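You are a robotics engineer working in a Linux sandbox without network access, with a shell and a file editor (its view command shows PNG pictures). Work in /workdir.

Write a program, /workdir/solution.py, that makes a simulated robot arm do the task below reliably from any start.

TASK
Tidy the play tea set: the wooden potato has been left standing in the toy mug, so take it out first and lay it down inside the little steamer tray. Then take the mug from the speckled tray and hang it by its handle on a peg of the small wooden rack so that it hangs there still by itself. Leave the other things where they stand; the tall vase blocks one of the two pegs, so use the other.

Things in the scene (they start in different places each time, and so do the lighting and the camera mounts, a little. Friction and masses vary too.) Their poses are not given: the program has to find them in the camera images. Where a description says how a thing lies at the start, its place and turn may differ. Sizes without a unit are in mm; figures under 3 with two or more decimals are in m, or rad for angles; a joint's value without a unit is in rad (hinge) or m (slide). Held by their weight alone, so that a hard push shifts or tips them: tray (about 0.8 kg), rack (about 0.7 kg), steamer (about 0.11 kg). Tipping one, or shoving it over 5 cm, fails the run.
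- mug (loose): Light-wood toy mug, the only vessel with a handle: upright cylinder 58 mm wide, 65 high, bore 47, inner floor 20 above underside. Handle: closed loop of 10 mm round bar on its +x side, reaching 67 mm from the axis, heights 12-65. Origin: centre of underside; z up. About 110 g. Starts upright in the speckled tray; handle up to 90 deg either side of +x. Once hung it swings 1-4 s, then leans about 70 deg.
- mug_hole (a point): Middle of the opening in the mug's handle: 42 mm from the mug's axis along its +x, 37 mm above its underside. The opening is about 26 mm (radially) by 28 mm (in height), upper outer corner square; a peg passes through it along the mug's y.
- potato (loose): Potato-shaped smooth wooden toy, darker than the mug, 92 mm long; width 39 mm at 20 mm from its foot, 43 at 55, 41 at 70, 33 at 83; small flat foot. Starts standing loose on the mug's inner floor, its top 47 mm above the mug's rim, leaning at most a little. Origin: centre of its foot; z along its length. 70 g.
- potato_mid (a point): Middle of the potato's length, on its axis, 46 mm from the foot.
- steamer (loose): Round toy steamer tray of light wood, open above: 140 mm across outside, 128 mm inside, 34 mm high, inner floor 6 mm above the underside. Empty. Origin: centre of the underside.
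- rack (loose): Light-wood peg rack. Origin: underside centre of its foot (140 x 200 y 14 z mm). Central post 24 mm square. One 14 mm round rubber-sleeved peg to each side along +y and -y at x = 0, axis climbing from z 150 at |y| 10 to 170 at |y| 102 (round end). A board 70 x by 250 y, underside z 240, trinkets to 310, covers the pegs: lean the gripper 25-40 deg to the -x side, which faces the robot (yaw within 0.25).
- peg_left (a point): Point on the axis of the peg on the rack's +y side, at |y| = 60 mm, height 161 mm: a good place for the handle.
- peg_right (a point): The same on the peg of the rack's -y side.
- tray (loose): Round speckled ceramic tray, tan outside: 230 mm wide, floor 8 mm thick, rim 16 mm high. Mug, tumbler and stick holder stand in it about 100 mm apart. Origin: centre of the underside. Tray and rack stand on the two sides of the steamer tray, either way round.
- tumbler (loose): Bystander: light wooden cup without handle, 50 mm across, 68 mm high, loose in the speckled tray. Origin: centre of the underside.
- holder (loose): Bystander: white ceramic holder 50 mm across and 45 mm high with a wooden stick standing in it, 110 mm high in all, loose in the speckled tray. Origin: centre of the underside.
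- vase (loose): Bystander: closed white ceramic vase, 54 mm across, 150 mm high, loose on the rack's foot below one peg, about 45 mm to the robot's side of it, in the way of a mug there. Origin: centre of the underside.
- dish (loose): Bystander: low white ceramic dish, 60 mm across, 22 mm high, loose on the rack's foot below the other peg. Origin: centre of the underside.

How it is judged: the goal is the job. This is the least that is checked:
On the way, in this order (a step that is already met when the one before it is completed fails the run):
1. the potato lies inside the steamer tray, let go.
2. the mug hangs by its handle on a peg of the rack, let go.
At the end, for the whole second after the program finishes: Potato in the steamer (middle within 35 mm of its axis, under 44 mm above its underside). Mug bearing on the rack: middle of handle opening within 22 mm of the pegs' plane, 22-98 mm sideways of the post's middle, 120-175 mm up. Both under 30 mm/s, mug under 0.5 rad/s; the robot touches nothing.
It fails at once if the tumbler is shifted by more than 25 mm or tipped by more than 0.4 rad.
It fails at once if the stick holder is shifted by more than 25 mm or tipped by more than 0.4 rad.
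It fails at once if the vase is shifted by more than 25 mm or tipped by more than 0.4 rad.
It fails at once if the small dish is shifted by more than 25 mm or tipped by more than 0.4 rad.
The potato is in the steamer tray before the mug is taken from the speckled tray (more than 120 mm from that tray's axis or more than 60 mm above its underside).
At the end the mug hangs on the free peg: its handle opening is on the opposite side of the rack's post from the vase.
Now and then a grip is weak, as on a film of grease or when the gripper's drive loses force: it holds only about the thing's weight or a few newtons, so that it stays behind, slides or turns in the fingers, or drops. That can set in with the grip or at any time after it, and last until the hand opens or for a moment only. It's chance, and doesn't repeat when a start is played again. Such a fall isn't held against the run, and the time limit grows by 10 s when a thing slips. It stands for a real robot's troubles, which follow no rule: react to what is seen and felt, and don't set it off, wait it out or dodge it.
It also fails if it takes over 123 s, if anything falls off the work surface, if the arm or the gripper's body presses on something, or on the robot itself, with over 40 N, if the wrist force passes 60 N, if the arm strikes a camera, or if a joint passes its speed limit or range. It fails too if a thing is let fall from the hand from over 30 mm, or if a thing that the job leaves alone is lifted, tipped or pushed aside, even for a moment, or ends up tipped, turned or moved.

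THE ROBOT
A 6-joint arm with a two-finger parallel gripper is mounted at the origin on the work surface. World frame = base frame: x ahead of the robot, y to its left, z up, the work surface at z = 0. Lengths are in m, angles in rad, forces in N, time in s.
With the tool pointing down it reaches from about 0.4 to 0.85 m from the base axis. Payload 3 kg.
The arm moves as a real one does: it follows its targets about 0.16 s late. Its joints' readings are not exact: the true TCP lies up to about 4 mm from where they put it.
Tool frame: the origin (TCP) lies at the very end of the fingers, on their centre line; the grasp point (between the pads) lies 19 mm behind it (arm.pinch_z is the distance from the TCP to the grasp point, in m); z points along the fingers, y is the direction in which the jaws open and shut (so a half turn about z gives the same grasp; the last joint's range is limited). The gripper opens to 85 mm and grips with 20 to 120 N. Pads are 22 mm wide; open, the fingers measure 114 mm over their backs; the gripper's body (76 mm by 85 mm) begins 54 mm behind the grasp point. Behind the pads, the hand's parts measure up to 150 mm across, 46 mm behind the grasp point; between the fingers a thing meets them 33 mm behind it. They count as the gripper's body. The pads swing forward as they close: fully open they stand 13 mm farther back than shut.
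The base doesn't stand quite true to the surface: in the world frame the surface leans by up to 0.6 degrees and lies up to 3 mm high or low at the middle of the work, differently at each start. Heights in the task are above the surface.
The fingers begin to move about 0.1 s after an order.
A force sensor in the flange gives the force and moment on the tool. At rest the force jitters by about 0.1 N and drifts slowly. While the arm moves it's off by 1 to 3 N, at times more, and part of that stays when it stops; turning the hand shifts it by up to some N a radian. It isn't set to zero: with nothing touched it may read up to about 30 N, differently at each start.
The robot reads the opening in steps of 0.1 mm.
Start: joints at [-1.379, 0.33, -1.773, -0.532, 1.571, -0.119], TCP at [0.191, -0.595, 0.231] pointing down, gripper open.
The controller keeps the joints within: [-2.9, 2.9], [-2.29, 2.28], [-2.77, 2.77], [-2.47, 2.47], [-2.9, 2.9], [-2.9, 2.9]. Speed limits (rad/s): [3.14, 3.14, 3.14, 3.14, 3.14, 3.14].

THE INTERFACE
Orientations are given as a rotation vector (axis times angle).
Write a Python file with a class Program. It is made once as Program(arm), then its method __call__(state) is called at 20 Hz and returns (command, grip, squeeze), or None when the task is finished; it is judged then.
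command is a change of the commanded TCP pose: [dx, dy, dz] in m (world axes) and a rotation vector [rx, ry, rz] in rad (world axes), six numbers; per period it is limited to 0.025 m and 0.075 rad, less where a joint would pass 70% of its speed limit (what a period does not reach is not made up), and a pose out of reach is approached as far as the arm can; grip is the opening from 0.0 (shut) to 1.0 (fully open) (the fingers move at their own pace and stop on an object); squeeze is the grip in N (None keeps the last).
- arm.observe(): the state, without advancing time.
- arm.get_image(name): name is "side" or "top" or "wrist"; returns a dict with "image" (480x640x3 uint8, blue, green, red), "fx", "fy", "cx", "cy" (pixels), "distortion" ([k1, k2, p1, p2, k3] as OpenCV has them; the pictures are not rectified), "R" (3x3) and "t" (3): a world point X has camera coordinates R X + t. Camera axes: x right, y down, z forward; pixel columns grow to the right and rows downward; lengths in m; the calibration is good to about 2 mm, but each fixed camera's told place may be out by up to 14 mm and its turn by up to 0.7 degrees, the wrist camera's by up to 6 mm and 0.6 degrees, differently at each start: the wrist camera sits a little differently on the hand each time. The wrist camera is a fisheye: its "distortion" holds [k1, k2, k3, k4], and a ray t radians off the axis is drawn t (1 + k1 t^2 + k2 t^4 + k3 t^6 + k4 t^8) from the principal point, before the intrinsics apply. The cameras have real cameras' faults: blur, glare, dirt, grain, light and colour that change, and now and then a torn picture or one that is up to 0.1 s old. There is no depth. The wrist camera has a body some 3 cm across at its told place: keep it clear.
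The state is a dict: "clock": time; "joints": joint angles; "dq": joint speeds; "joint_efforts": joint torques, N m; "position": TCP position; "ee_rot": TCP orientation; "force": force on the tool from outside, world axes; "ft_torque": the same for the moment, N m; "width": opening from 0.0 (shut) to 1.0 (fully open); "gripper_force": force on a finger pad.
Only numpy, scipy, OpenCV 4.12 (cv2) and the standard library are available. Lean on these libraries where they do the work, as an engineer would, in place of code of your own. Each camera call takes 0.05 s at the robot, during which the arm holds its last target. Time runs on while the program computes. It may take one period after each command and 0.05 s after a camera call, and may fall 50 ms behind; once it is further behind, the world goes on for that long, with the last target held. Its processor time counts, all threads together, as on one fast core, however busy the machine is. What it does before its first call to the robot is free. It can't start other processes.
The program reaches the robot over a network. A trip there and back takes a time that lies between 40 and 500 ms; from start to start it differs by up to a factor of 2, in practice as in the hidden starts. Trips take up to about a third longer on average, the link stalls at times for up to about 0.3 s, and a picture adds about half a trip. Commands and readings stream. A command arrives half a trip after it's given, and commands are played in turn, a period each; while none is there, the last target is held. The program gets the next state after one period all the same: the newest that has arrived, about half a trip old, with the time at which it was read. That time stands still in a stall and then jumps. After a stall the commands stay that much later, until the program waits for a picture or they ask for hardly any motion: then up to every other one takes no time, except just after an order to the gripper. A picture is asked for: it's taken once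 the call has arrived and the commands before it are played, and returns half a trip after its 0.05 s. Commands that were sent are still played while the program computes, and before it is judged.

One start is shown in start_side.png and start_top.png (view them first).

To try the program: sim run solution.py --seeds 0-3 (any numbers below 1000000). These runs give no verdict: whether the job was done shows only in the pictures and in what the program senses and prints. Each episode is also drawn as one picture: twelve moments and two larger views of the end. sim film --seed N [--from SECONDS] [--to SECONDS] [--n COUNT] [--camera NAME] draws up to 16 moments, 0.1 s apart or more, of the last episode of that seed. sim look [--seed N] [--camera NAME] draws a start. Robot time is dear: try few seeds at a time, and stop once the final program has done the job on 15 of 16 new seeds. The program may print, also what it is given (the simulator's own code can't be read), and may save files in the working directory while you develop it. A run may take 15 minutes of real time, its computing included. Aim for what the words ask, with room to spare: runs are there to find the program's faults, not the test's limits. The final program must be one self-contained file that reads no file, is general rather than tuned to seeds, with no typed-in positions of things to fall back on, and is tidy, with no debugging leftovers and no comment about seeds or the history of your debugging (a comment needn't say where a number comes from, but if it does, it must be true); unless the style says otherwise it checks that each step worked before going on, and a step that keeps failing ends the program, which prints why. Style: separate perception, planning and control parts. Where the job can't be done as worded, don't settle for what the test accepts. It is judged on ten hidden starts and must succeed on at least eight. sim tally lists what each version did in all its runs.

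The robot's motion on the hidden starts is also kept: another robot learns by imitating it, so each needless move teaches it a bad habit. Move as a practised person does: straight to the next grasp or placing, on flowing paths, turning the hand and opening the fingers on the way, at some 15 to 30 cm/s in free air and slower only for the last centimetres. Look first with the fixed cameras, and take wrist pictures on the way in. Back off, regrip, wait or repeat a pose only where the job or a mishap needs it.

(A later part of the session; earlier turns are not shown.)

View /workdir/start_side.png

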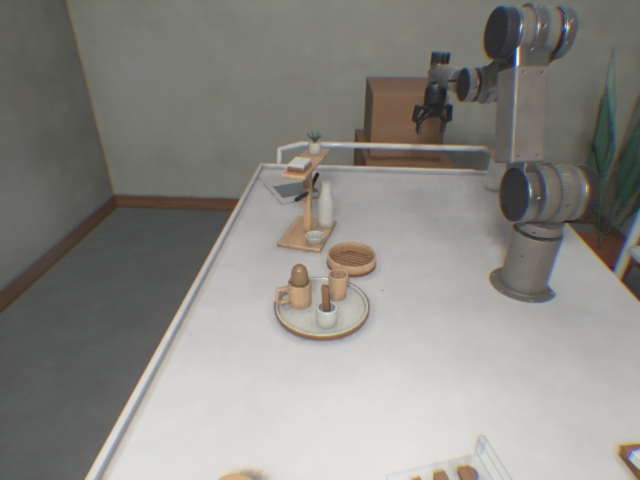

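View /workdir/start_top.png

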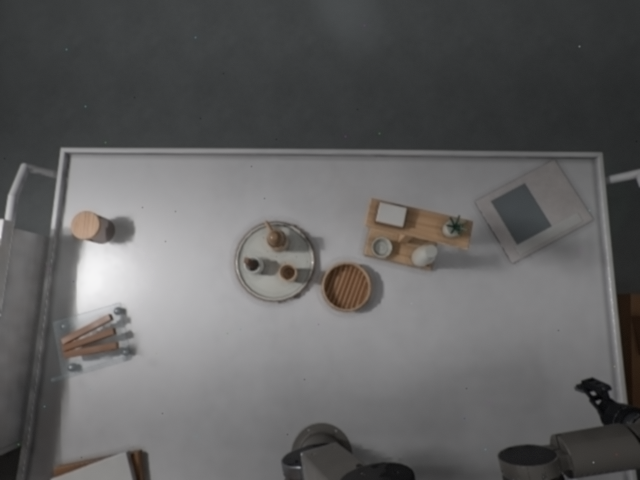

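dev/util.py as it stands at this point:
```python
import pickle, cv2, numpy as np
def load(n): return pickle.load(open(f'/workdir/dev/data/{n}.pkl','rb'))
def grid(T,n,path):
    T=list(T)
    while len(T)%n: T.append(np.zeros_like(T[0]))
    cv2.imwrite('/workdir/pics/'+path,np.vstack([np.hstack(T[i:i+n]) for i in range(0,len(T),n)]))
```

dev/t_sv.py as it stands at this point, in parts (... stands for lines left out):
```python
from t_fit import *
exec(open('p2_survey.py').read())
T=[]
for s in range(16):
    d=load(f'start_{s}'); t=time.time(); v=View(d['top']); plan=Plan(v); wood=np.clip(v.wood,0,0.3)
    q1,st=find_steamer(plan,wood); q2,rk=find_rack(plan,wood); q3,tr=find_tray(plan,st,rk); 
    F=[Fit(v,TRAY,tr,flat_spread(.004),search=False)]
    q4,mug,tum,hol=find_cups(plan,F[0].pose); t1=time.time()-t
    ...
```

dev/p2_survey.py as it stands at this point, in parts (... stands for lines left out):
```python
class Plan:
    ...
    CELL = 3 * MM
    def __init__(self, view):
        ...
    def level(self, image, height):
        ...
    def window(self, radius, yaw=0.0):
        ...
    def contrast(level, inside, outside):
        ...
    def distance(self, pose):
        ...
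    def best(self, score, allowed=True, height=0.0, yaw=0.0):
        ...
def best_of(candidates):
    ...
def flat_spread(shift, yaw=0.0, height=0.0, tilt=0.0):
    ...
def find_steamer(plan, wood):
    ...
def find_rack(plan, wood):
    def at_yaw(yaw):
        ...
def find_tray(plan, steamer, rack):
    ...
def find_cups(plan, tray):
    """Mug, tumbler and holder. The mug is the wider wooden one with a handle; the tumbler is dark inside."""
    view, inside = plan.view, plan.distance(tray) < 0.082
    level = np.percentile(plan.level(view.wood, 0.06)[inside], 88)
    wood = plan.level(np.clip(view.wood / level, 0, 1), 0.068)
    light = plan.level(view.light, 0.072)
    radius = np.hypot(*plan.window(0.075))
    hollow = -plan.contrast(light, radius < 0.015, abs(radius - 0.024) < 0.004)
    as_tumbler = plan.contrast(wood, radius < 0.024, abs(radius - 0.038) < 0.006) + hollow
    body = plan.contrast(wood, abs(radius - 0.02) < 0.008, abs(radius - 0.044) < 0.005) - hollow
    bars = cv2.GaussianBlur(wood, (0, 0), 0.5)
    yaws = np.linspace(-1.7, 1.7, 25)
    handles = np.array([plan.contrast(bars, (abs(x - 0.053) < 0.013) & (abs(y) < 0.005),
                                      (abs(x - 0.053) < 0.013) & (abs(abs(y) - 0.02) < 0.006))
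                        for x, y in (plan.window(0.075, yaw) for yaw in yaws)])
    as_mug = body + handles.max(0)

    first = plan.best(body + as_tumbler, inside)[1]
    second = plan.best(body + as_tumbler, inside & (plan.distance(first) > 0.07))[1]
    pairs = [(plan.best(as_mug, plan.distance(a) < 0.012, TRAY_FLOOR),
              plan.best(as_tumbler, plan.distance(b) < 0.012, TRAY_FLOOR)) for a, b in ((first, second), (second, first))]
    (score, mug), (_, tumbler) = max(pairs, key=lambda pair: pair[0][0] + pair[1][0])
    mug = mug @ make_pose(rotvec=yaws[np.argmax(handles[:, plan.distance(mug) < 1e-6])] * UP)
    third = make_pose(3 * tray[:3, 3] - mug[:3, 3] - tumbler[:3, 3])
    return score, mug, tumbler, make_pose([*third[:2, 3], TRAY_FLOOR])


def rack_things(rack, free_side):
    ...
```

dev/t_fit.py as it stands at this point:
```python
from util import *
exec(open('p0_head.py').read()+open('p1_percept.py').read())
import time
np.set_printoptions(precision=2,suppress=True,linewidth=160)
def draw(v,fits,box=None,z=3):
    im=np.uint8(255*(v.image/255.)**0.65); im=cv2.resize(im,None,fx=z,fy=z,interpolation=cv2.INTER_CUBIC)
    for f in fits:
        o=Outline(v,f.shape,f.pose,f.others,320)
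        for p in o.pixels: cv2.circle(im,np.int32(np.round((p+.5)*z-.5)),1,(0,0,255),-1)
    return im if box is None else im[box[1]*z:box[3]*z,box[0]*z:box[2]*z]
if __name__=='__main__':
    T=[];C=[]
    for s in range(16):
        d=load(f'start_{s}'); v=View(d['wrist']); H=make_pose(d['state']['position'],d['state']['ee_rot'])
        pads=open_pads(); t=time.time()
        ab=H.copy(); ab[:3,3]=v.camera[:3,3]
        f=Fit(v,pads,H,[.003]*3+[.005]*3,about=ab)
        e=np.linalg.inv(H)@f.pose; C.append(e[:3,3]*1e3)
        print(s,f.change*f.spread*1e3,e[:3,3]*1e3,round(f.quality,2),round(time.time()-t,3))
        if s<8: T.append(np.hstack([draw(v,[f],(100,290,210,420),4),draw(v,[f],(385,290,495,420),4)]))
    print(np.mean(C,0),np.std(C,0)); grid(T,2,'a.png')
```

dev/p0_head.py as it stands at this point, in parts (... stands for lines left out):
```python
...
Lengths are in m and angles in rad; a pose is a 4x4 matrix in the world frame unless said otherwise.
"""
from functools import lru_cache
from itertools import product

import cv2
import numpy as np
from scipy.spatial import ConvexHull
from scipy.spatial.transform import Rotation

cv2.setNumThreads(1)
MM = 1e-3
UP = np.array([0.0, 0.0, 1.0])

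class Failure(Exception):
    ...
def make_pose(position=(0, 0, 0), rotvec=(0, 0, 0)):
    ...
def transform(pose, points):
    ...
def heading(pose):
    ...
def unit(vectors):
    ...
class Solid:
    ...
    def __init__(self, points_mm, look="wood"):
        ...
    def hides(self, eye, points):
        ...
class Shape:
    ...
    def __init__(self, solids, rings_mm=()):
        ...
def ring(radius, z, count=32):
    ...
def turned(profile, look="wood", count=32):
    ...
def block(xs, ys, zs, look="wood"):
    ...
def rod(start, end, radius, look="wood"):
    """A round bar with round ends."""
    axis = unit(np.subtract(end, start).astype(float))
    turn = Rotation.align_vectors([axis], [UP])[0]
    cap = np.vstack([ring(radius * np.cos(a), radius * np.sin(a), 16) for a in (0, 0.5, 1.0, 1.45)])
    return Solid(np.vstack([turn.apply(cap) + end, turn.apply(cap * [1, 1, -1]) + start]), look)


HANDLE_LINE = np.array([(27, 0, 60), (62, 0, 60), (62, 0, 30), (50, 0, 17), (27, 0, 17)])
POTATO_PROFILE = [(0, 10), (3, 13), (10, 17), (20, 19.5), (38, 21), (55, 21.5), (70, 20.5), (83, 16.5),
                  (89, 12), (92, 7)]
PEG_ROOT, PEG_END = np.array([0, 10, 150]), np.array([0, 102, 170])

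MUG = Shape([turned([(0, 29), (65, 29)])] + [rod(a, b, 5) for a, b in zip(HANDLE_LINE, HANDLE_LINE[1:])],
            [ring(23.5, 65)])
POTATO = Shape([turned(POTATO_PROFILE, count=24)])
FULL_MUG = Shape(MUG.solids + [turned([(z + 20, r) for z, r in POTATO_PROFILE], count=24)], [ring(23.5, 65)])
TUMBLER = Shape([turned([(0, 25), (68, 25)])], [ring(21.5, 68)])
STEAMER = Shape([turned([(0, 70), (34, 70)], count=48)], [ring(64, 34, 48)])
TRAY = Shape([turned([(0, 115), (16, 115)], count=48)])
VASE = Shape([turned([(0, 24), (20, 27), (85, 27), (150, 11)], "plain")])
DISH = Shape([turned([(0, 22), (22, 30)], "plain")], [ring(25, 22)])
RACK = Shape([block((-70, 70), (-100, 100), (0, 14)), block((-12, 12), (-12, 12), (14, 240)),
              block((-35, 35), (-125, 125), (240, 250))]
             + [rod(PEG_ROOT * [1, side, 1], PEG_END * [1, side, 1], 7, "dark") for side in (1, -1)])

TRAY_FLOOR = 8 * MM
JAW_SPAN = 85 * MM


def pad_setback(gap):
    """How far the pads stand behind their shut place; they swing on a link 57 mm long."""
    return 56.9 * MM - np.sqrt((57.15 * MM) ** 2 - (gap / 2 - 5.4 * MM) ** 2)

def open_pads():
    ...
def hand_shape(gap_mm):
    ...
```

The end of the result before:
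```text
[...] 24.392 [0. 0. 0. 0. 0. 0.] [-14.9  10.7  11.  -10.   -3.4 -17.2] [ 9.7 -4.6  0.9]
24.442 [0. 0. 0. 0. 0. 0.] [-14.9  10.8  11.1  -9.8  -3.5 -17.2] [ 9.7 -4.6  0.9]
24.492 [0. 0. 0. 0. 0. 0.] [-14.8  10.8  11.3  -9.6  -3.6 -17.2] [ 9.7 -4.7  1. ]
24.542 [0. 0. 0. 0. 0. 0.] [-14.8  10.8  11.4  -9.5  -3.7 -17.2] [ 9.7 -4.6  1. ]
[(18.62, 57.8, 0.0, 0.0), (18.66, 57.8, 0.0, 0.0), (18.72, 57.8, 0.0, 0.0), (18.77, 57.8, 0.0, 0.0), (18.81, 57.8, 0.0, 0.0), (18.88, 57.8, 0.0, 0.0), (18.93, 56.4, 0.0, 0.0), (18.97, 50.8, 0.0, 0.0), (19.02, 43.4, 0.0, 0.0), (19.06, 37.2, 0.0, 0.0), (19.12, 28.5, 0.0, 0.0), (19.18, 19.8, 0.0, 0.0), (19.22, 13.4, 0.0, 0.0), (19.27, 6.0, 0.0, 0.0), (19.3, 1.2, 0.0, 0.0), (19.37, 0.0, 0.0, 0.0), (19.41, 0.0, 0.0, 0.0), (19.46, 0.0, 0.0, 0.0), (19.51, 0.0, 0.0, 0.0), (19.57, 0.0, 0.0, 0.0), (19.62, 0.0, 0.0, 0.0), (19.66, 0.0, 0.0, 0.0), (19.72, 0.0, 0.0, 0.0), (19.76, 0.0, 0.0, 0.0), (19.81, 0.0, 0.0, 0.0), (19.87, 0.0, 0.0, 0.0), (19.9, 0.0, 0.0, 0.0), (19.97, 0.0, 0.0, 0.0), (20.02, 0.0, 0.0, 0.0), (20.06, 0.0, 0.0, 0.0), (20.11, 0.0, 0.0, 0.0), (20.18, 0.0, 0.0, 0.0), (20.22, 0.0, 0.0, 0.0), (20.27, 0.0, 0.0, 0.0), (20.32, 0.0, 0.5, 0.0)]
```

```bash
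cd /workdir/dev; python3 - <<'E'
s=open('p2_survey.py').read()
s=s.replace('''    third = make_pose(3 * tray[:3, 3] - mug[:3, 3] - tumbler[:3, 3])
    return score, mug, tumbler, make_pose([*third[:2, 3], TRAY_FLOOR])
''','''    white_ring = plan.contrast(plan.level(view.light, 0.055), abs(radius - 0.022) < 0.004, radius < 0.015)
    apart = (plan.distance(mug) > 0.08) & (plan.distance(tumbler) > 0.08)
    return score, mug, tumbler, plan.best(white_ring, inside & apart, TRAY_FLOOR)[1]
''')
s+='''def hidden_by(things, view, points):
    hidden = np.zeros(len(points), bool)
    for shape, pose in things:
        into = np.linalg.inv(pose)
        for solid in shape.solids:
            hidden |= solid.hides(transform(into, view.camera[:3, 3]), transform(into, points))
    return hidden


def foot_vote(view, rack):
    """Above zero if the wood of the foot is hidden as it would be with the +y peg free."""
    grid = product(np.linspace(-0.066, 0.066, 34), np.linspace(-0.096, 0.096, 48), [0.0145])
    points = transform(rack, list(grid))
    left, right = (hidden_by(rack_things(rack, side), view, points) for side in (1, -1))
    seen = ~hidden_by([(RACK, rack)], view, points)
    wood = sample(view.wood, view.project(points)[None])[0]
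    wood = 2 * np.clip(wood / np.median(wood[seen & ~left & ~right]), 0, 1) - 1
    return (wood[seen & right & ~left].sum() - wood[seen & left & ~right].sum()) / ((seen & (left ^ right)).sum() + 20)


def find_free_side(top, side, rack):
    """A vote on which peg is free, from what the vase hides and from its outline in the side view."""
    from_side = Fit(side, RACK, rack, flat_spread(0.012, 0.02, 0.006)).pose
    left, right = (Fit(side, *rack_things(from_side, free)[0], flat_spread(0.003), others=[(RACK, from_side)]).quality
                   for free in (1, -1))
    return foot_vote(top, rack) + foot_vote(side, from_side) + 2 * (left - right)


class Scene:
    """Where the things are believed to be."""

    def __init__(self, top, side):
        plan, wood = Plan(top), np.clip(top.wood, 0, 0.3)
        steamer_score, steamer = find_steamer(plan, wood)
        rack_score, rack = find_rack(plan, wood)
        tray_score, tray = find_tray(plan, steamer, rack)
        mug_score, mug, tumbler, holder = find_cups(plan, tray)
        for name, score, least in (("steamer", steamer_score, 0.1), ("rack", rack_score, 0.08),
                                   ("tray", tray_score, 0.3), ("mug", mug_score, 0.5)):
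            if not score > least:
                raise Failure(f"the {name} is not found in the top picture")
        mug = Fit(top, FULL_MUG, mug, flat_spread(0.003, 0.1)).pose
        self.poses = {
            "steamer": Fit(top, STEAMER, steamer, flat_spread(0.003), search=False).pose,
            "rack": Fit(top, RACK, rack, flat_spread(0.004, 0.04)).pose,
            "tumbler": Fit(top, TUMBLER, tumbler, flat_spread(0.002), search=False).pose,
            "tray": tray, "holder": holder, "mug": mug, "potato": mug @ POTATO_IN_MUG, "table": np.eye(4)}
        vote = find_free_side(top, side, self["rack"])
        if abs(vote) < 0.15:
            raise Failure("it is not clear which peg the vase blocks")
        self.free_side = int(np.sign(vote))
        self.first_top = top
        self.top_error = np.zeros(3)
        self.seen_close = set()

    def __getitem__(self, name):
        return self.poses[name]

    def update(self, name, pose):
        """Take a pose measured from close by. The first one also tells how far out the top camera is."""
        if not self.seen_close:
            self.top_error = pose[:3, 3] - self[name][:3, 3]
            self.poses = {key: make_pose(self.top_error) @ old for key, old in self.poses.items()}
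        self.seen_close.add(name)
        self.poses[name] = pose


class WristCamera:
    """Finds how the camera really sits on the hand from the open pads, and corrects its views."""

    def __init__(self, view, hand):
        about = hand.copy()
        about[:3, 3] = view.camera[:3, 3]
        fit = Fit(view, open_pads(), hand, [0.003] * 3 + [0.006] * 3, about)
        if fit.quality < 0.55:
            raise Failure("the finger pads are not found in the wrist picture")
        self.told = np.linalg.inv(hand) @ view.camera
        self.mount = np.linalg.inv(fit.pose) @ view.camera

    def correct(self, view, gap):
        view.hand = view.camera @ np.linalg.inv(self.told)
        view.camera = view.hand @ self.mount
        view.screens = [(hand_shape(round(gap / MM)), view.hand)]
        return view


'''
open('p2_survey.py','w').write(s)
s=open('p0_head.py').read()
s=s.replace("TRAY = Shape([turned([(0, 115), (16, 115)], count=48)])\n","")
s=s.replace("TRAY_FLOOR = 8 * MM\n","POTATO_IN_MUG = make_pose([0, 0, 0.02])\nPOTATO_MIDDLE = np.array([0, 0, 0.046])\nMUG_HOLE = np.array([0.042, 0, 0.037])\nTRAY_FLOOR = 8 * MM\nSTEAMER_FLOOR = 6 * MM\n")
s=s.replace("(27, 0, 60), (62, 0, 60), (62, 0, 30), (50, 0, 17), (27, 0, 17)","(27, 0, 58), (60, 0, 58), (60, 0, 30), (48, 0, 17), (27, 0, 17)")
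s=s.replace("from scipy.spatial import ConvexHull","from scipy.interpolate import BPoly\nfrom scipy.ndimage import minimum_filter1d, uniform_filter1d\nfrom scipy.spatial import ConvexHull")
open('p0_head.py','w').write(s)
E
cat > p3_plan.py <<'E'
# ======================================================================================
# Planning
# ======================================================================================
# A stance of the hand is six numbers: the TCP's position, a level rotation vector (x, y) by which
# the hand is tilted from pointing down, and its yaw before that tilt. Stances can be blended.

SHOULDER_HEIGHT, UPPER_ARM, FOREARM, WRIST_LINK, WRIST_OFFSET, TOOL = 0.2756, 0.3619, 0.3148, 0.232, 0.074, 0.2269
JOINTS_LOW = np.array([-2.8, -2.2, -2.68, -2.45, 0.35, -2.8])
JOINTS_HIGH = np.array([2.8, 2.2, -0.3, 1.6, 2.8, 2.8])
POINTING_DOWN = Rotation.from_rotvec([np.pi, 0, 0])

FREE_SPEED, TURN_SPEED, JOINT_SPEED, SIDE_ACCELERATION, RAMP_TIME = 0.29, 1.25, 1.7, 1.2, 0.35
PERIOD = 0.05
ROOM = 0.025


def wrap(angle):
    return (angle + np.pi) % (2 * np.pi) - np.pi


def stance_rotation(stance):
    stance = np.asarray(stance)
    tilt = Rotation.from_rotvec(np.concatenate([stance[..., 3:5], 0 * stance[..., :1]], -1))
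    return tilt * Rotation.from_rotvec(stance[..., 5:] * UP) * POINTING_DOWN


def stance_pose(stance):
    return make_pose(stance[:3], stance_rotation(stance).as_rotvec())


def stance_of(pose):
    """The stance of a pose, with the yaw that lies within the last joint's reach."""
    axis = np.cross(UP, -pose[:3, 2])
    tilt = unit(axis) * np.arctan2(np.linalg.norm(axis), -pose[2, 2])
    yaw = heading(make_pose(rotvec=-tilt) @ pose)
    bearing = np.arctan2(pose[1, 3], pose[0, 3])
    return np.r_[pose[:3, 3], tilt[:2], bearing + wrap(yaw - bearing)]


def leaning(towards, tilt, camera_above):
    """A hand at the origin with level jaws, its body leaning towards a bearing."""
    yaw = towards + np.pi * camera_above
    return stance_pose([0, 0, 0, -tilt * np.sin(towards), tilt * np.cos(towards), yaw])


def placed(orientation, local_point, world_point):
    """The pose with that orientation which brings one of its points to a place in the world."""
    pose = orientation.copy()
    pose[:3, 3] = world_point - orientation[:3, :3] @ local_point
    return pose


def shifted(stances, shift):
    return stances + np.concatenate([shift, np.zeros(np.shape(shift))], -1)


def backward(stances):
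    """The direction in which the fingers are drawn back."""
    return stance_rotation(stances).apply([0, 0, -1])


def solve_arm(stances):
    """Joint angles for the stances (NaN if out of reach), and spheres (x, y, z, radius) on the arm's links."""
    rotation = stance_rotation(stances).as_matrix()
    wrist = stances[:, :3] - TOOL * rotation[:, :, 2]
    with np.errstate(invalid="ignore"):
        base = np.arctan2(wrist[:, 1], wrist[:, 0]) - np.arcsin(WRIST_OFFSET / np.hypot(wrist[:, 0], wrist[:, 1]))
        ahead, left = np.c_[np.cos(base), np.sin(base), 0 * base], np.c_[-np.sin(base), np.cos(base), 0 * base]
        fingers = rotation[:, :, 2]
        pitch = np.arctan2(-fingers[:, 2], (fingers * ahead).sum(1))
        link = ahead * np.sin(pitch)[:, None] + UP * np.cos(pitch)[:, None]
        knee = wrist - WRIST_LINK * link - WRIST_OFFSET * left
        out, rise = (knee * ahead).sum(1), knee[:, 2] - SHOULDER_HEIGHT
        bend = np.arccos((out ** 2 + rise ** 2 - UPPER_ARM ** 2 - FOREARM ** 2) / (2 * UPPER_ARM * FOREARM))
    shoulder = np.arctan2(out, rise) - np.arctan2(FOREARM * np.sin(bend), UPPER_ARM + FOREARM * np.cos(bend))
    swing = np.arccos(np.clip(-(fingers * left).sum(1), -1, 1))
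    spin = np.arctan2(-(rotation[:, :, 1] * link).sum(1), (rotation[:, :, 0] * link).sum(1))
    joints = np.c_[base, shoulder, -bend, pitch - shoulder - bend, swing, -spin]

    elbow = UP * SHOULDER_HEIGHT + UPPER_ARM * (ahead * np.sin(shoulder)[:, None] + UP * np.cos(shoulder)[:, None])
    spheres = [(wrist - back * link, 0.046) for back in (0.05, 0.1, 0.15)]
    spheres += [(knee + side * left, 0.06) for side in (-0.025, 0.025, 0.07)]
    spheres += [(knee + share * (elbow - knee), 0.055) for share in (0.2, 0.4, 0.6)]
    return joints, np.stack([np.c_[centre, np.full(len(centre), radius)] for centre, radius in spheres], 1)


def hand_spheres(gap, camera):
    """Spheres that fill the hand and its camera, in the tool frame."""
    half, tip = gap / 2 / MM, -pad_setback(gap) / MM
    finger = [(x, half + 4, tip - z, 4.3) for x in (-7, 7) for z in (4, 13, 23, 33)]
    finger += [(0, half + 7, tip - z, 8) for z in (12, 28)]
    finger += [(x, y, z, 13) for x in (-6, 6) for y, z in ((half + 10, tip - 48), (half / 2 + 10, -72))]
    finger += [(0, half + 21, tip - 48, 13), (0, 61, -68, 15), (0, 50, -88, 17), (-22, 26, -89, 16), (22, 26, -89, 16)]
    body = [(0, 0, z, 43) for z in range(-115, -270, -25)]
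    spheres = np.vstack([finger, np.multiply(finger, [1, -1, 1, 1]), body]) * MM
    return np.vstack([spheres, [*camera, 0.017]])


POTATO_SPHERES = np.array([(0, 0, z, r) for z, r in ((16, 18), (30, 20.5), (44, 21.3), (58, 21.4), (74, 18.5))]) * MM
MUG_SPHERES = np.vstack([np.c_[ring(21, z, 10), np.full(10, 8.5)] for z in (8, 24, 41, 57)]
                        + [[(x, 0, z, 5.5) for x, z in ((40, 59), (51, 59), (61, 59), (61, 45), (61, 31), (48, 17))]]) * MM
SPHERES = {"potato": POTATO_SPHERES, "mug": MUG_SPHERES}


def moved_spheres(pose, spheres):
    return np.c_[transform(pose, spheres[:, :3]), spheres[:, 3]]


def obstacles(scene):
    """Name, pose, kind and sizes in mm. A 'box' has three ranges; a 'tube' a range of radii and one of heights."""
    rack, free = scene["rack"], scene.free_side
    (_, vase), (_, dish) = rack_things(rack, free)
    plant = rack @ make_pose([0, -0.085, 0])
    return [("table", scene["table"], "tube", (-2000, 2000), (-500, 0)),
            ("base", np.eye(4), "tube", (-75, 75), (0, 365)),
            ("tray", scene["tray"], "tube", (-115, 115), (0, 8)),
            ("tray", scene["tray"], "tube", (106, 120), (0, 16)),
            ("tumbler", scene["tumbler"], "tube", (-26, 26), (0, 68)),
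            ("holder", scene["holder"], "tube", (-27, 27), (0, 110)),
            ("steamer", scene["steamer"], "tube", (64, 70), (0, 34)),
            ("steamer floor", scene["steamer"], "tube", (-70, 70), (0, 6)),
            ("mug", scene["mug"], "tube", (-29, 29), (0, 65)),
            ("mug", scene["mug"], "box", (29, 67), (-5, 5), (12, 65)),
            ("potato", scene["potato"], "tube", (-21, 21), (0, 90)),
            ("rack", rack, "box", (-70, 70), (-100, 100), (0, 14)),
            ("rack", rack, "box", (-12, 12), (-12, 12), (0, 240)),
            ("rack", rack, "box", (-35, 35), (-125, 125), (240, 250)),
            ("rack", rack, "box", (-26, 26), (40, 115), (250, 276)),
            ("rack", plant, "tube", (-21, 21), (250, 290)),
            ("rack", plant, "tube", (-28, 28), (292, 310)),
            ("vase", vase, "tube", (-30, 30), (0, 110)),
            ("vase", vase, "tube", (-20, 20), (0, 150)),
            ("dish", dish, "tube", (-33, 33), (0, 22))] + [
        ("peg", peg_frame(rack, side, PEG_ROOT[1] * MM) @ make_pose(rotvec=[-side * np.pi / 2, 0, 0]),
         "tube", (-7, 7), (0, 98)) for side in (1, -1)]


def peg_frame(rack, side, distance):
    """A frame on a peg's axis, that far sideways of the post's middle, with its y along the peg."""
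    run = PEG_END - PEG_ROOT
    point = (PEG_ROOT + run * (distance / MM - PEG_ROOT[1]) / run[1]) * [1, side, 1] * MM
    return rack @ make_pose(point, [side * np.arctan2(run[2], run[1]), 0, 0])


def distance_to(obstacle, points):
    _, pose, kind, *ranges = obstacle
    x, y, z = np.moveaxis((points - np.float32(pose[:3, 3])) @ np.float32(pose[:3, :3]), -1, 0)
    coordinates = (x, y, z) if kind == "box" else (np.sqrt(x * x + y * y), z)
    beyond = [np.maximum(low * MM - value, value - high * MM) for value, (low, high) in zip(coordinates, ranges)]
    return np.sqrt(sum(np.maximum(b, 0) ** 2 for b in beyond)) + np.minimum(np.max(beyond, 0), 0)


class Planner:
    """Chooses grasps, placings and paths that keep the arm, the hand and its load clear of the scene."""

    def __init__(self, scene, camera):
        self.scene, self.camera = scene, camera

    def clearance(self, stances, gap, load=None, ignore=()):
        """The least distance to any obstacle for each stance; negative also beyond a joint's range.

        load is the name of the thing held and its pose in the tool frame.
        """
        stances = np.atleast_2d(stances)
        joints, arm = solve_arm(stances)
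        local = hand_spheres(gap, self.camera)
        if load is not None:
            local = np.vstack([local, moved_spheres(load[1], SPHERES[load[0]])])
            ignore = (*ignore, load[0])
        hand = local[:, :3] @ stance_rotation(stances).as_matrix().transpose(0, 2, 1) + stances[:, None, :3]
        points = np.float32(np.concatenate([hand, np.nan_to_num(arm[..., :3])], 1))
        radii = np.float32(np.r_[local[:, 3], arm[0, :, 3]])
        nearest = np.full(points.shape[:2], np.inf, np.float32)
        for obstacle in obstacles(self.scene):
            if obstacle[0] not in ignore:
                np.minimum(nearest, distance_to(obstacle, points), out=nearest)
        spare = np.nan_to_num(np.minimum(joints - JOINTS_LOW, JOINTS_HIGH - joints), nan=-1).min(1)
        return np.where(spare < 0, spare - 0.01, (nearest - radii).min(1))

    def route(self, start, goal, leave, arrive, gap, load=None, ignore=(), room=ROOM):
        """The shortest of a family of smooth paths that keeps its distance from everything.

        leave and arrive are straight pieces: from the start, and from the goal back to where that piece begins.
        """
        first, last = shifted(start, leave), shifted(goal, arrive)
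        reach = min(0.3 * np.linalg.norm((last - first)[:3]), 0.09)
        out, back = shifted(first, reach * unit(leave)), shifted(last, reach * unit(arrive))
        inward = -unit((first + last)[:3] * [1, 1, 0])
        paths = []
        for rise, pull, lean in product((0, 0.04, 0.09, 0.16, 0.28), (0, 0.06, 0.13, 0.22), (1, 0)):
            vias = shifted(np.linspace(out, back, 4)[1:3], rise * UP + pull * inward) * [1, 1, 1, lean, lean, 1]
            paths.append(BPoly(np.array([first, out, *vias, back, last])[:, None], [0, 1]))
        coarse = np.array([path(np.linspace(0, 1, 31)) for path in paths])
        from_ends = np.linalg.norm(coarse[..., None, :3] - np.array([first[:3], last[:3]]), axis=-1)
        needed = np.minimum(room, (self.clearance([first, last], gap, load, ignore) - 0.002 + 0.2 * from_ends).min(-1))
        order = np.argsort(travel_time(coarse[:, :-1], coarse[:, 1:]).sum(1))
        choices = []
        for batch in np.split(order, [3, 10, 22]):
            clear = self.clearance(coarse[batch].reshape(-1, 6), gap, load, ignore).reshape(len(batch), -1)
            shortfall = np.maximum(needed[batch] - clear, 0).max(1)
            choices += zip(shortfall, range(len(choices), len(choices) + len(batch)), clear.min(1))
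            if shortfall.min() == 0:
                break
        shortfall, rank, least = min(choices)
        if least < 0 and shortfall > 0.004:
            raise Failure("no clear path is found")
        return np.vstack([line(start, first)[:-1], paths[order[rank]](np.linspace(0, 1, 150)), line(last, goal)[1:]])

    def potato_grasps(self):
        """Stances that grip the potato, so leaning that half a swing of the hand can lay it flat."""
        potato = self.scene["potato"]
        grasps = []
        for tilt, camera_above, towards in product(np.radians([35, 45, 55]), (1, 0), BEARINGS):
            on_pad = np.array([-0.005 if camera_above else 0.005, 0, -0.010])
            grasps.append(stance_of(placed(leaning(towards, tilt, camera_above), on_pad, transform(potato, [0, 0, 0.061]))))
        return np.array(grasps)

    def potato_placings(self, held, bearings):
        """Stances that hold the potato just above the steamer's floor, each with a cost in seconds."""
        steamer = self.scene["steamer"]
        parts = np.vstack([moved_spheres(held, POTATO_SPHERES), hand_spheres(POTATO_RELEASE, self.camera)])
        flat = wrap(2 * np.arctan2(held[2, 2], held[0, 2])) / 2
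        tilts = np.unique(np.clip(flat * np.array([1, 0.85]), -MOST_TILT, MOST_TILT))
        stances, costs = [], []
        for tilt, towards in product(tilts, bearings):
            hand = leaning(towards, abs(tilt), tilt > 0)
            axis = (hand @ held)[:3, 2]
            off_centre = 0.006 * abs(np.sin(tilt)) / 0.7 * np.array([np.cos(towards), np.sin(towards), 0])
            hand = placed(hand, transform(held, POTATO_MIDDLE), steamer[:3, 3] - off_centre)
            low = moved_spheres(hand, parts)
            hand[2, 3] += steamer[2, 3] + STEAMER_FLOOR + SET_DOWN_GAP - (low[:, 2] - low[:, 3]).min()
            stances.append(stance_of(hand))
            costs.append(2.5 * abs(axis[2]))
        stances = np.array(stances)
        ignore = ("steamer floor", "potato", "table")
        costs += crowding(self.clearance(stances, POTATO_RELEASE, None, ignore), 0.005)
        costs += crowding(self.clearance(stances, POTATO_RELEASE, None, (*ignore[:2], "steamer")), 0.012)
        costs += crowding(self.clearance(shifted(stances, PLACE_HOVER * UP), POTATO_RELEASE, ("potato", held)), 0.022)
        for lift in (0, PLACE_HOVER):
            room = self.clearance(shifted(stances, lift * UP), POTATO_RELEASE, None, (*ignore, "steamer", "tray"))
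            costs += crowding(room, 0.028) / 2
        return stances, costs

    def choose_potato_moves(self, now):
        """The grasp and the placing of the potato that together take the least time and leave room."""
        potato = self.scene["potato"]
        grasps = self.potato_grasps()
        costs = travel_time(now, grasps)
        costs += crowding(self.clearance(grasps, POTATO_OPENING, None, ("potato", "mug")), 0.022)
        costs += crowding(self.clearance(shifted(grasps, POTATO_HOVER * backward(grasps)), POTATO_OPENING), 0.035)
        costs += crowding(self.clearance(shifted(grasps, 0.08 * UP), POTATO_OPENING, None, ("potato",)), 0.022)
        onward = self.mug_grasp(0.0)
        options = []
        for group in np.split(np.arange(len(grasps)), len(grasps) // len(BEARINGS)):
            held = np.linalg.inv(stance_pose(grasps[group[0]])) @ potato
            placings, placing_costs = self.potato_placings(held, BEARINGS)
            total = (costs[group, None] + travel_time(grasps[group, None], placings)
                     + placing_costs + travel_time(placings, onward))
            i, j = np.unravel_index(np.argmin(total), total.shape)
            options.append((-total[i, j], grasps[group[i]], placings[j]))
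        score, grasp, placing = best_of(options)
        if -score > IMPOSSIBLE:
            raise Failure("no way is found to move the potato without touching something")
        return grasp, placing

    def choose_placing(self, held, now):
        """The best placing for the potato as it is really held."""
        bearing = np.arctan2(-now[3], now[4])
        placings, costs = self.potato_placings(held, bearing + BEARINGS)
        costs += 2 * travel_time(now, placings)
        if costs.min() > IMPOSSIBLE:
            raise Failure("no way is found to lay the potato in the steamer")
        return placings[np.argmin(costs)]

    def mug_grasp(self, twist):
        """The stance that grips the mug's body from above, turned by twist from the handle's direction."""
        hand = make_pose(rotvec=twist * UP) @ make_pose([-0.003, 0, 0.034], POINTING_DOWN.as_rotvec())
        return stance_of(self.scene["mug"] @ hand)

    def on_peg(self, held, lean, distance):
        """The stance that centres the handle's opening on the free peg's axis, the hand leaning by lean."""
        rack = self.scene["rack"]
        twist = np.arctan2(held[0, 1], -held[1, 1])
        hand = rack @ make_pose(rotvec=[0, -lean, 0]) @ stance_pose([0, 0, 0, 0, 0, twist])
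        peg = peg_frame(rack, self.scene.free_side, distance)
        return stance_of(placed(hand, transform(held, MUG_HOLE), peg[:3, 3]))

    def choose_lean(self, held):
        """The lean of the hand at the peg that leaves most room within the joints' reach, and its merit."""
        leans = np.radians(np.arange(20, 40.5, 1))
        threading = np.array([[self.on_peg(held, lean, distance) for distance in (STAND_OFF, HANG_AT)] for lean in leans])
        passing = np.linspace(threading[:, 0], threading[:, 1], 5, axis=1)
        withdrawn = shifted(threading[:, 1], WITHDRAWAL * backward(threading[:, 1]))
        stances = np.concatenate([passing, withdrawn[:, None]], 1).reshape(-1, 6)
        room = self.clearance(stances, MUG_RELEASE, None, ("mug", "peg")).reshape(len(leans), -1).min(1)
        spare = (solve_arm(stances)[0] - JOINTS_LOW)[:, 3].reshape(len(leans), -1).min(1)
        merit = np.minimum(room, 0.02) + 0.005 * leans - np.maximum(0.04 - spare, 0)
        return np.nanmax(merit), leans[np.nanargmax(merit)]

    def choose_mug_grasp(self):
        """Square to the handle, unless a twist gives the camera or the fingers more room."""
        options = []
        for twist in (0.0, 0.3, -0.3):
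            grasp = self.mug_grasp(twist)
            merit, _ = self.choose_lean(np.linalg.inv(stance_pose(grasp)) @ self.scene["mug"])
            room = self.clearance(grasp, MUG_OPENING, None, ("mug",))[0]
            options.append((merit + 2 * min(room, 0.01) - 0.012 * abs(twist), twist))
        return best_of(options)[1]


BEARINGS = np.radians(np.arange(0, 360, 15))
MOST_TILT = np.radians(60)
POTATO_OPENING, POTATO_RELEASE, MUG_OPENING, MUG_RELEASE = 0.068, 0.057, 0.076, 0.074
POTATO_HOVER, PLACE_HOVER, MUG_HOVER, SET_DOWN_GAP = 0.09, 0.065, 0.08, 0.003
STAND_OFF, HANG_AT, WITHDRAWAL = 0.132, 0.066, 0.055
IMPOSSIBLE = 50.0


def crowding(clearance, wanted):
    """A cost, in seconds of travel, for having less room than wanted."""
    return 4 * np.maximum(1 - clearance / wanted, 0) + IMPOSSIBLE * (clearance < 0)


def travel_time(start, goal):
    step = goal - start
    return np.hypot(np.linalg.norm(step[..., :3], axis=-1) / FREE_SPEED, np.linalg.norm(step[..., 3:], axis=-1) / TURN_SPEED)


def line(start, goal):
    return np.linspace(start, goal, 1 + int(np.ceil(np.linalg.norm((goal - start)[:3]) / 0.002 - 1e-6)))


def timed(path, leaving=(0.0, FREE_SPEED), arriving=(0.0, FREE_SPEED)):
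    """The path as one stance per period. leaving and arriving are (length, speed) of slow pieces at its ends."""
    step = np.diff(path, axis=0)
    length = np.linalg.norm(step[:, :3], axis=1)
    covered = np.cumsum(length)
    speed = np.full(len(step), FREE_SPEED)
    for distance, (slow_length, slow_speed) in ((covered, leaving), (covered[-1] - covered, arriving)):
        speed = np.minimum(speed, np.sqrt(slow_speed ** 2 + 1.6 * np.maximum(distance - slow_length, 0)))
    curvature = np.linalg.norm(np.gradient(unit(step[:, :3]), axis=0), axis=1) / (length + 1e-9)
    speed = np.minimum(speed, minimum_filter1d(np.sqrt(SIDE_ACCELERATION / np.clip(curvature, 1, 300)), 5))
    joint_step = np.abs(np.diff(solve_arm(path)[0], axis=0)).max(1)
    duration = np.max([length / speed, np.linalg.norm(step[:, 3:], axis=1) / TURN_SPEED, joint_step / JOINT_SPEED], 0)
    times = np.r_[0, np.cumsum(duration + 1e-9)]
    ticks = int(np.ceil(times[-1] / PERIOD))
    progress = np.interp(np.linspace(0, times[-1], ticks + 1), times, np.arange(len(path)))
    for window in (int(RAMP_TIME / PERIOD) - 1, 3):
        progress = np.convolve(np.pad(progress, window - 1, "edge"), np.ones(window) / window, "valid")
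    return np.stack([np.interp(progress[1:], np.arange(len(path)), column) for column in path.T], 1)


E
cat > build.sh <<'E'
#!/bin/bash
cd /workdir/dev; cat p0_head.py p1_percept.py p2_survey.py p3_plan.py $( [ -f p4_ctrl.py ] && echo p4_ctrl.py ) > ../solution.py
[ -f rec.py ] && cat ../solution.py rec.py > run.py
true
E
chmod +x build.sh; ./build.sh
cat > t_plan.py <<'E'
import sys,time; sys.path.insert(0,'/workdir')
from util import *
from solution import *
np.set_printoptions(precision=2,suppress=True,linewidth=200)
log,_=load('mot1'); st=log[200][0]; print(st['joints'],solve_arm(stance_of(make_pose(st['position'],st['ee_rot']))[None])[0])
T=[]
for s in range(16):
    d=load(f'start_{s}'); t=time.time(); top=View(d['top']); sc=Scene(top,View(d['side'])); H=make_pose(d['state']['position'],d['state']['ee_rot'])
    cam=WristCamera(View(d['wrist']),H); t1=time.time()
    P=Planner(sc,cam.mount[:3,3]); now=stance_of(H); g,p=P.choose_potato_moves(now); t2=time.time()
    def desc(h): return f"tilt {np.degrees(np.hypot(h[3],h[4])):.0f} az {np.degrees(np.arctan2(-h[3],h[4])):.0f} yaw {np.degrees(h[5]):.0f}"
    held=np.linalg.inv(stance_pose(g))@sc['potato']; Z=np.zeros(3)
    tw=P.choose_mug_grasp(); m=P.mug_grasp(tw); hm=np.linalg.inv(stance_pose(m))@sc['mug']; merit,lean=P.choose_lean(hm); t3=time.time()
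    print(s,sc.free_side,'|',desc(g),'|',desc(p),'| tw',tw,'lean',round(np.degrees(lean)),'merit',round((merit-.005*lean)*1e3,1),'cl',P.clearance(g,POTATO_OPENING,None,('potato',))*1e3,P.clearance(p,POTATO_RELEASE,None,('potato','steamer floor'))*1e3,P.clearance(m,MUG_OPENING,None,('mug',))*1e3,np.diff([t,t1,t2,t3]))
    out=[]
    for a,b,l,ar,gap,ld,ig in ((now,shifted(g,POTATO_HOVER*backward(g)),Z,Z,.068,None,()),(g,shifted(p,PLACE_HOVER*UP),.052*UP,Z,.043,('potato',held),()),(p,shifted(m,MUG_HOVER*UP),.03*UP,Z,.07,None,('potato',)),(m,P.on_peg(hm,lean,STAND_OFF),.02*UP,Z,.058,('mug',hm),('potato',))):
        t=time.time()
        try:
            r=P.route(a,b,l,ar,gap,ld,ig); t=time.time()-t; tr=timed(r); out.append(f"{len(tr)*.05:.1f}s cl {P.clearance(r[40:-10],gap,ld,ig).min()*1e3:.0f} zmax {r[:,2].max():.2f} cpu {t:.2f}")
        except Failure as e: out.append('FAIL')
    print('      ',out)
    im=cv2.resize(top.image,None,fx=3,fy=3); a=np.linspace(0,6.3,30)
    for name,pose,kind,*rg in obstacles(sc)[2:]:
        pts=np.c_[rg[0][1]*np.cos(a),rg[0][1]*np.sin(a),a*0+rg[1][1]] if kind=='tube' else np.array([(rg[0][i],rg[1][j],rg[2][1]) for i,j in ((0,0),(0,1),(1,1),(1,0))])
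        cv2.polylines(im,[np.int32(top.project(transform(pose,pts*MM))*3+1)],True,(0,0,255))
    c=np.int32(top.project(sc['steamer'][:3,3]+[.04,0,0])*3); T.append(np.uint8(255*(im[c[1]-200:c[1]+160,c[0]-480:c[0]+480]/255)**.7))
grid(T[:10],2,'a.png')
E
python3 t_plan.py
```

View /workdir/pics/a.png

```text
[-0.08  0.1  -2.04 -0.35  1.55 -0.07] [[-0.08  0.1  -2.04 -0.35  1.55  0.07]]
0 1 | tilt 55 az 45 yaw 45 | tilt 35 az -120 yaw 60 | tw 0.0 lean 40 merit 20.0 cl [13.38] [12.69] [-4.85] [0.82 0.2  0.07]
       ['2.7s cl 26 zmax 0.23 cpu 0.01', '2.0s cl 28 zmax 0.17 cpu 0.02', '1.4s cl 25 zmax 0.14 cpu 0.02', 'FAIL']
1 1 | tilt 45 az 90 yaw -90 | tilt 45 az -120 yaw -120 | tw 0.0 lean 40 merit 20.0 cl [13.74] [6.06] [-4.85] [0.79 0.2  0.06]
       ['3.7s cl 32 zmax 0.23 cpu 0.01', '2.0s cl 29 zmax 0.20 cpu 0.02', '1.8s cl 34 zmax 0.15 cpu 0.02', '2.6s cl 12 zmax 0.32 cpu 0.08']
2 1 | tilt 45 az 30 yaw 30 | tilt 45 az -135 yaw 45 | tw 0.0 lean 40 merit 20.0 cl [13.74] [6.06] [-4.85] [0.8  0.2  0.07]
       ['2.9s cl 34 zmax 0.23 cpu 0.01', '2.2s cl 22 zmax 0.16 cpu 0.01', '1.4s cl 42 zmax 0.12 cpu 0.01', 'FAIL']
3 -1 | tilt 55 az -60 yaw -60 | tilt 35 az 120 yaw -60 | tw 0.0 lean 40 merit 20.0 cl [13.38] [12.69] [-4.85] [0.6  0.16 0.07]
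       ['3.5s cl 27 zmax 0.23 cpu 0.02', '2.0s cl 32 zmax 0.18 cpu 0.01', '1.5s cl 55 zmax 0.12 cpu 0.01', 'FAIL']
4 -1 | tilt 45 az 135 yaw -45 | tilt 45 az 0 yaw -0 | tw 0.0 lean 35 merit 16.6 cl [11.29] [6.06] [-4.85] [0.82 0.21 0.07]
       ['2.0s cl 57 zmax 0.23 cpu 0.01', '2.1s cl 33 zmax 0.18 cpu 0.01', '1.5s cl 43 zmax 0.12 cpu 0.01', '2.6s cl 14 zmax 0.25 cpu 0.06']
5 1 | tilt 55 az -60 yaw -60 | tilt 35 az 135 yaw -45 | tw 0.0 lean 36 merit 19.0 cl [13.38] [12.69] [-4.85] [0.64 0.16 0.05]
       ['3.3s cl 28 zmax 0.25 cpu 0.03', '2.0s cl 25 zmax 0.17 cpu 0.01', '1.2s cl 33 zmax 0.12 cpu 0.01', '1.8s cl 15 zmax 0.15 cpu 0.01']
6 -1 | tilt 45 az 60 yaw -120 | tilt 45 az -90 yaw -90 | tw 0.0 lean 40 merit 20.0 cl [13.74] [6.06] [-4.85] [0.66 0.16 0.05]
       ['3.0s cl 36 zmax 0.23 cpu 0.01', '1.9s cl 23 zmax 0.16 cpu 0.01', '1.2s cl 51 zmax 0.12 cpu 0.01', '1.7s cl 16 zmax 0.15 cpu 0.02']
7 1 | tilt 45 az -30 yaw -30 | tilt 45 az -120 yaw 60 | tw 0.0 lean 36 merit 18.6 cl [12.27] [6.06] [-9.16] [0.66 0.17 0.05]
       ['3.7s cl 24 zmax 0.25 cpu 0.02', '2.1s cl 35 zmax 0.18 cpu 0.01', '1.6s cl 26 zmax 0.13 cpu 0.01', '2.0s cl 16 zmax 0.17 cpu 0.04']
8 -1 | tilt 45 az 105 yaw -75 | tilt 45 az -30 yaw -30 | tw 0.0 lean 35 merit 11.6 cl [13.74] [6.06] [-4.85] [0.66 0.16 0.05]
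       ['2.4s cl 42 zmax 0.23 cpu 0.01', '2.0s cl 33 zmax 0.18 cpu 0.01', '1.5s cl 33 zmax 0.12 cpu 0.01', '2.1s cl 13 zmax 0.25 cpu 0.07']
9 -1 | tilt 55 az 120 yaw -60 | tilt 35 az -15 yaw -15 | tw 0.0 lean 40 merit 20.0 cl [13.38] [12.69] [-4.85] [0.64 0.17 0.06]
       ['3.8s cl 31 zmax 0.25 cpu 0.03', '2.0s cl 25 zmax 0.20 cpu 0.02', '1.6s cl 26 zmax 0.15 cpu 0.02', 'FAIL']
10 -1 | tilt 45 az 120 yaw -60 | tilt 45 az -30 yaw -30 | tw 0.0 lean 38 merit 18.8 cl [13.74] [6.06] [-4.85] [0.74 0.21 0.07]
       ['2.4s cl 48 zmax 0.23 cpu 0.01', '2.1s cl 26 zmax 0.17 cpu 0.01', '1.4s cl 48 zmax 0.12 cpu 0.02', '1.8s cl 16 zmax 0.15 cpu 0.03']
11 1 | tilt 45 az 105 yaw -75 | tilt 45 az 0 yaw -0 | tw 0.0 lean 40 merit 20.0 cl [12.38] [6.06] [-4.85] [0.86 0.18 0.06]
       ['2.2s cl 31 zmax 0.23 cpu 0.01', '2.2s cl 22 zmax 0.16 cpu 0.01', '1.2s cl 38 zmax 0.12 cpu 0.01', 'FAIL']
12 1 | tilt 55 az -45 yaw -45 | tilt 35 az 120 yaw -60 | tw 0.0 lean 40 merit 20.0 cl [13.38] [12.69] [-4.85] [0.8  0.21 0.07]
       ['3.6s cl 26 zmax 0.23 cpu 0.02', '2.1s cl 29 zmax 0.17 cpu 0.01', '1.4s cl 36 zmax 0.12 cpu 0.01', '1.7s cl 15 zmax 0.15 cpu 0.01']
13 1 | tilt 55 az -45 yaw -45 | tilt 35 az 120 yaw -60 | tw 0.0 lean 40 merit 20.0 cl [13.38] [12.69] [-4.85] [0.78 0.21 0.07]
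       ['3.7s cl 28 zmax 0.23 cpu 0.06', '2.1s cl 29 zmax 0.17 cpu 0.01', '1.4s cl 42 zmax 0.12 cpu 0.01', '1.6s cl 15 zmax 0.15 cpu 0.01']
14 -1 | tilt 55 az -60 yaw -60 | tilt 35 az 120 yaw -60 | tw 0.0 lean 40 merit 20.0 cl [13.38] [12.69] [-4.85] [0.78 0.18 0.04]
       ['3.8s cl 22 zmax 0.29 cpu 0.06', '2.0s cl 33 zmax 0.18 cpu 0.01', '1.5s cl 47 zmax 0.12 cpu 0.01', 'FAIL']
15 1 | tilt 45 az 90 yaw -90 | tilt 45 az -45 yaw -45 | tw 0.0 lean 40 merit 20.0 cl [13.74] [6.06] [-4.85] [0.69 0.14 0.04]
       ['2.7s cl 37 zmax 0.23 cpu 0.01', '2.0s cl 32 zmax 0.18 cpu 0.01', '1.4s cl 35 zmax 0.12 cpu 0.01', 'FAIL']
```

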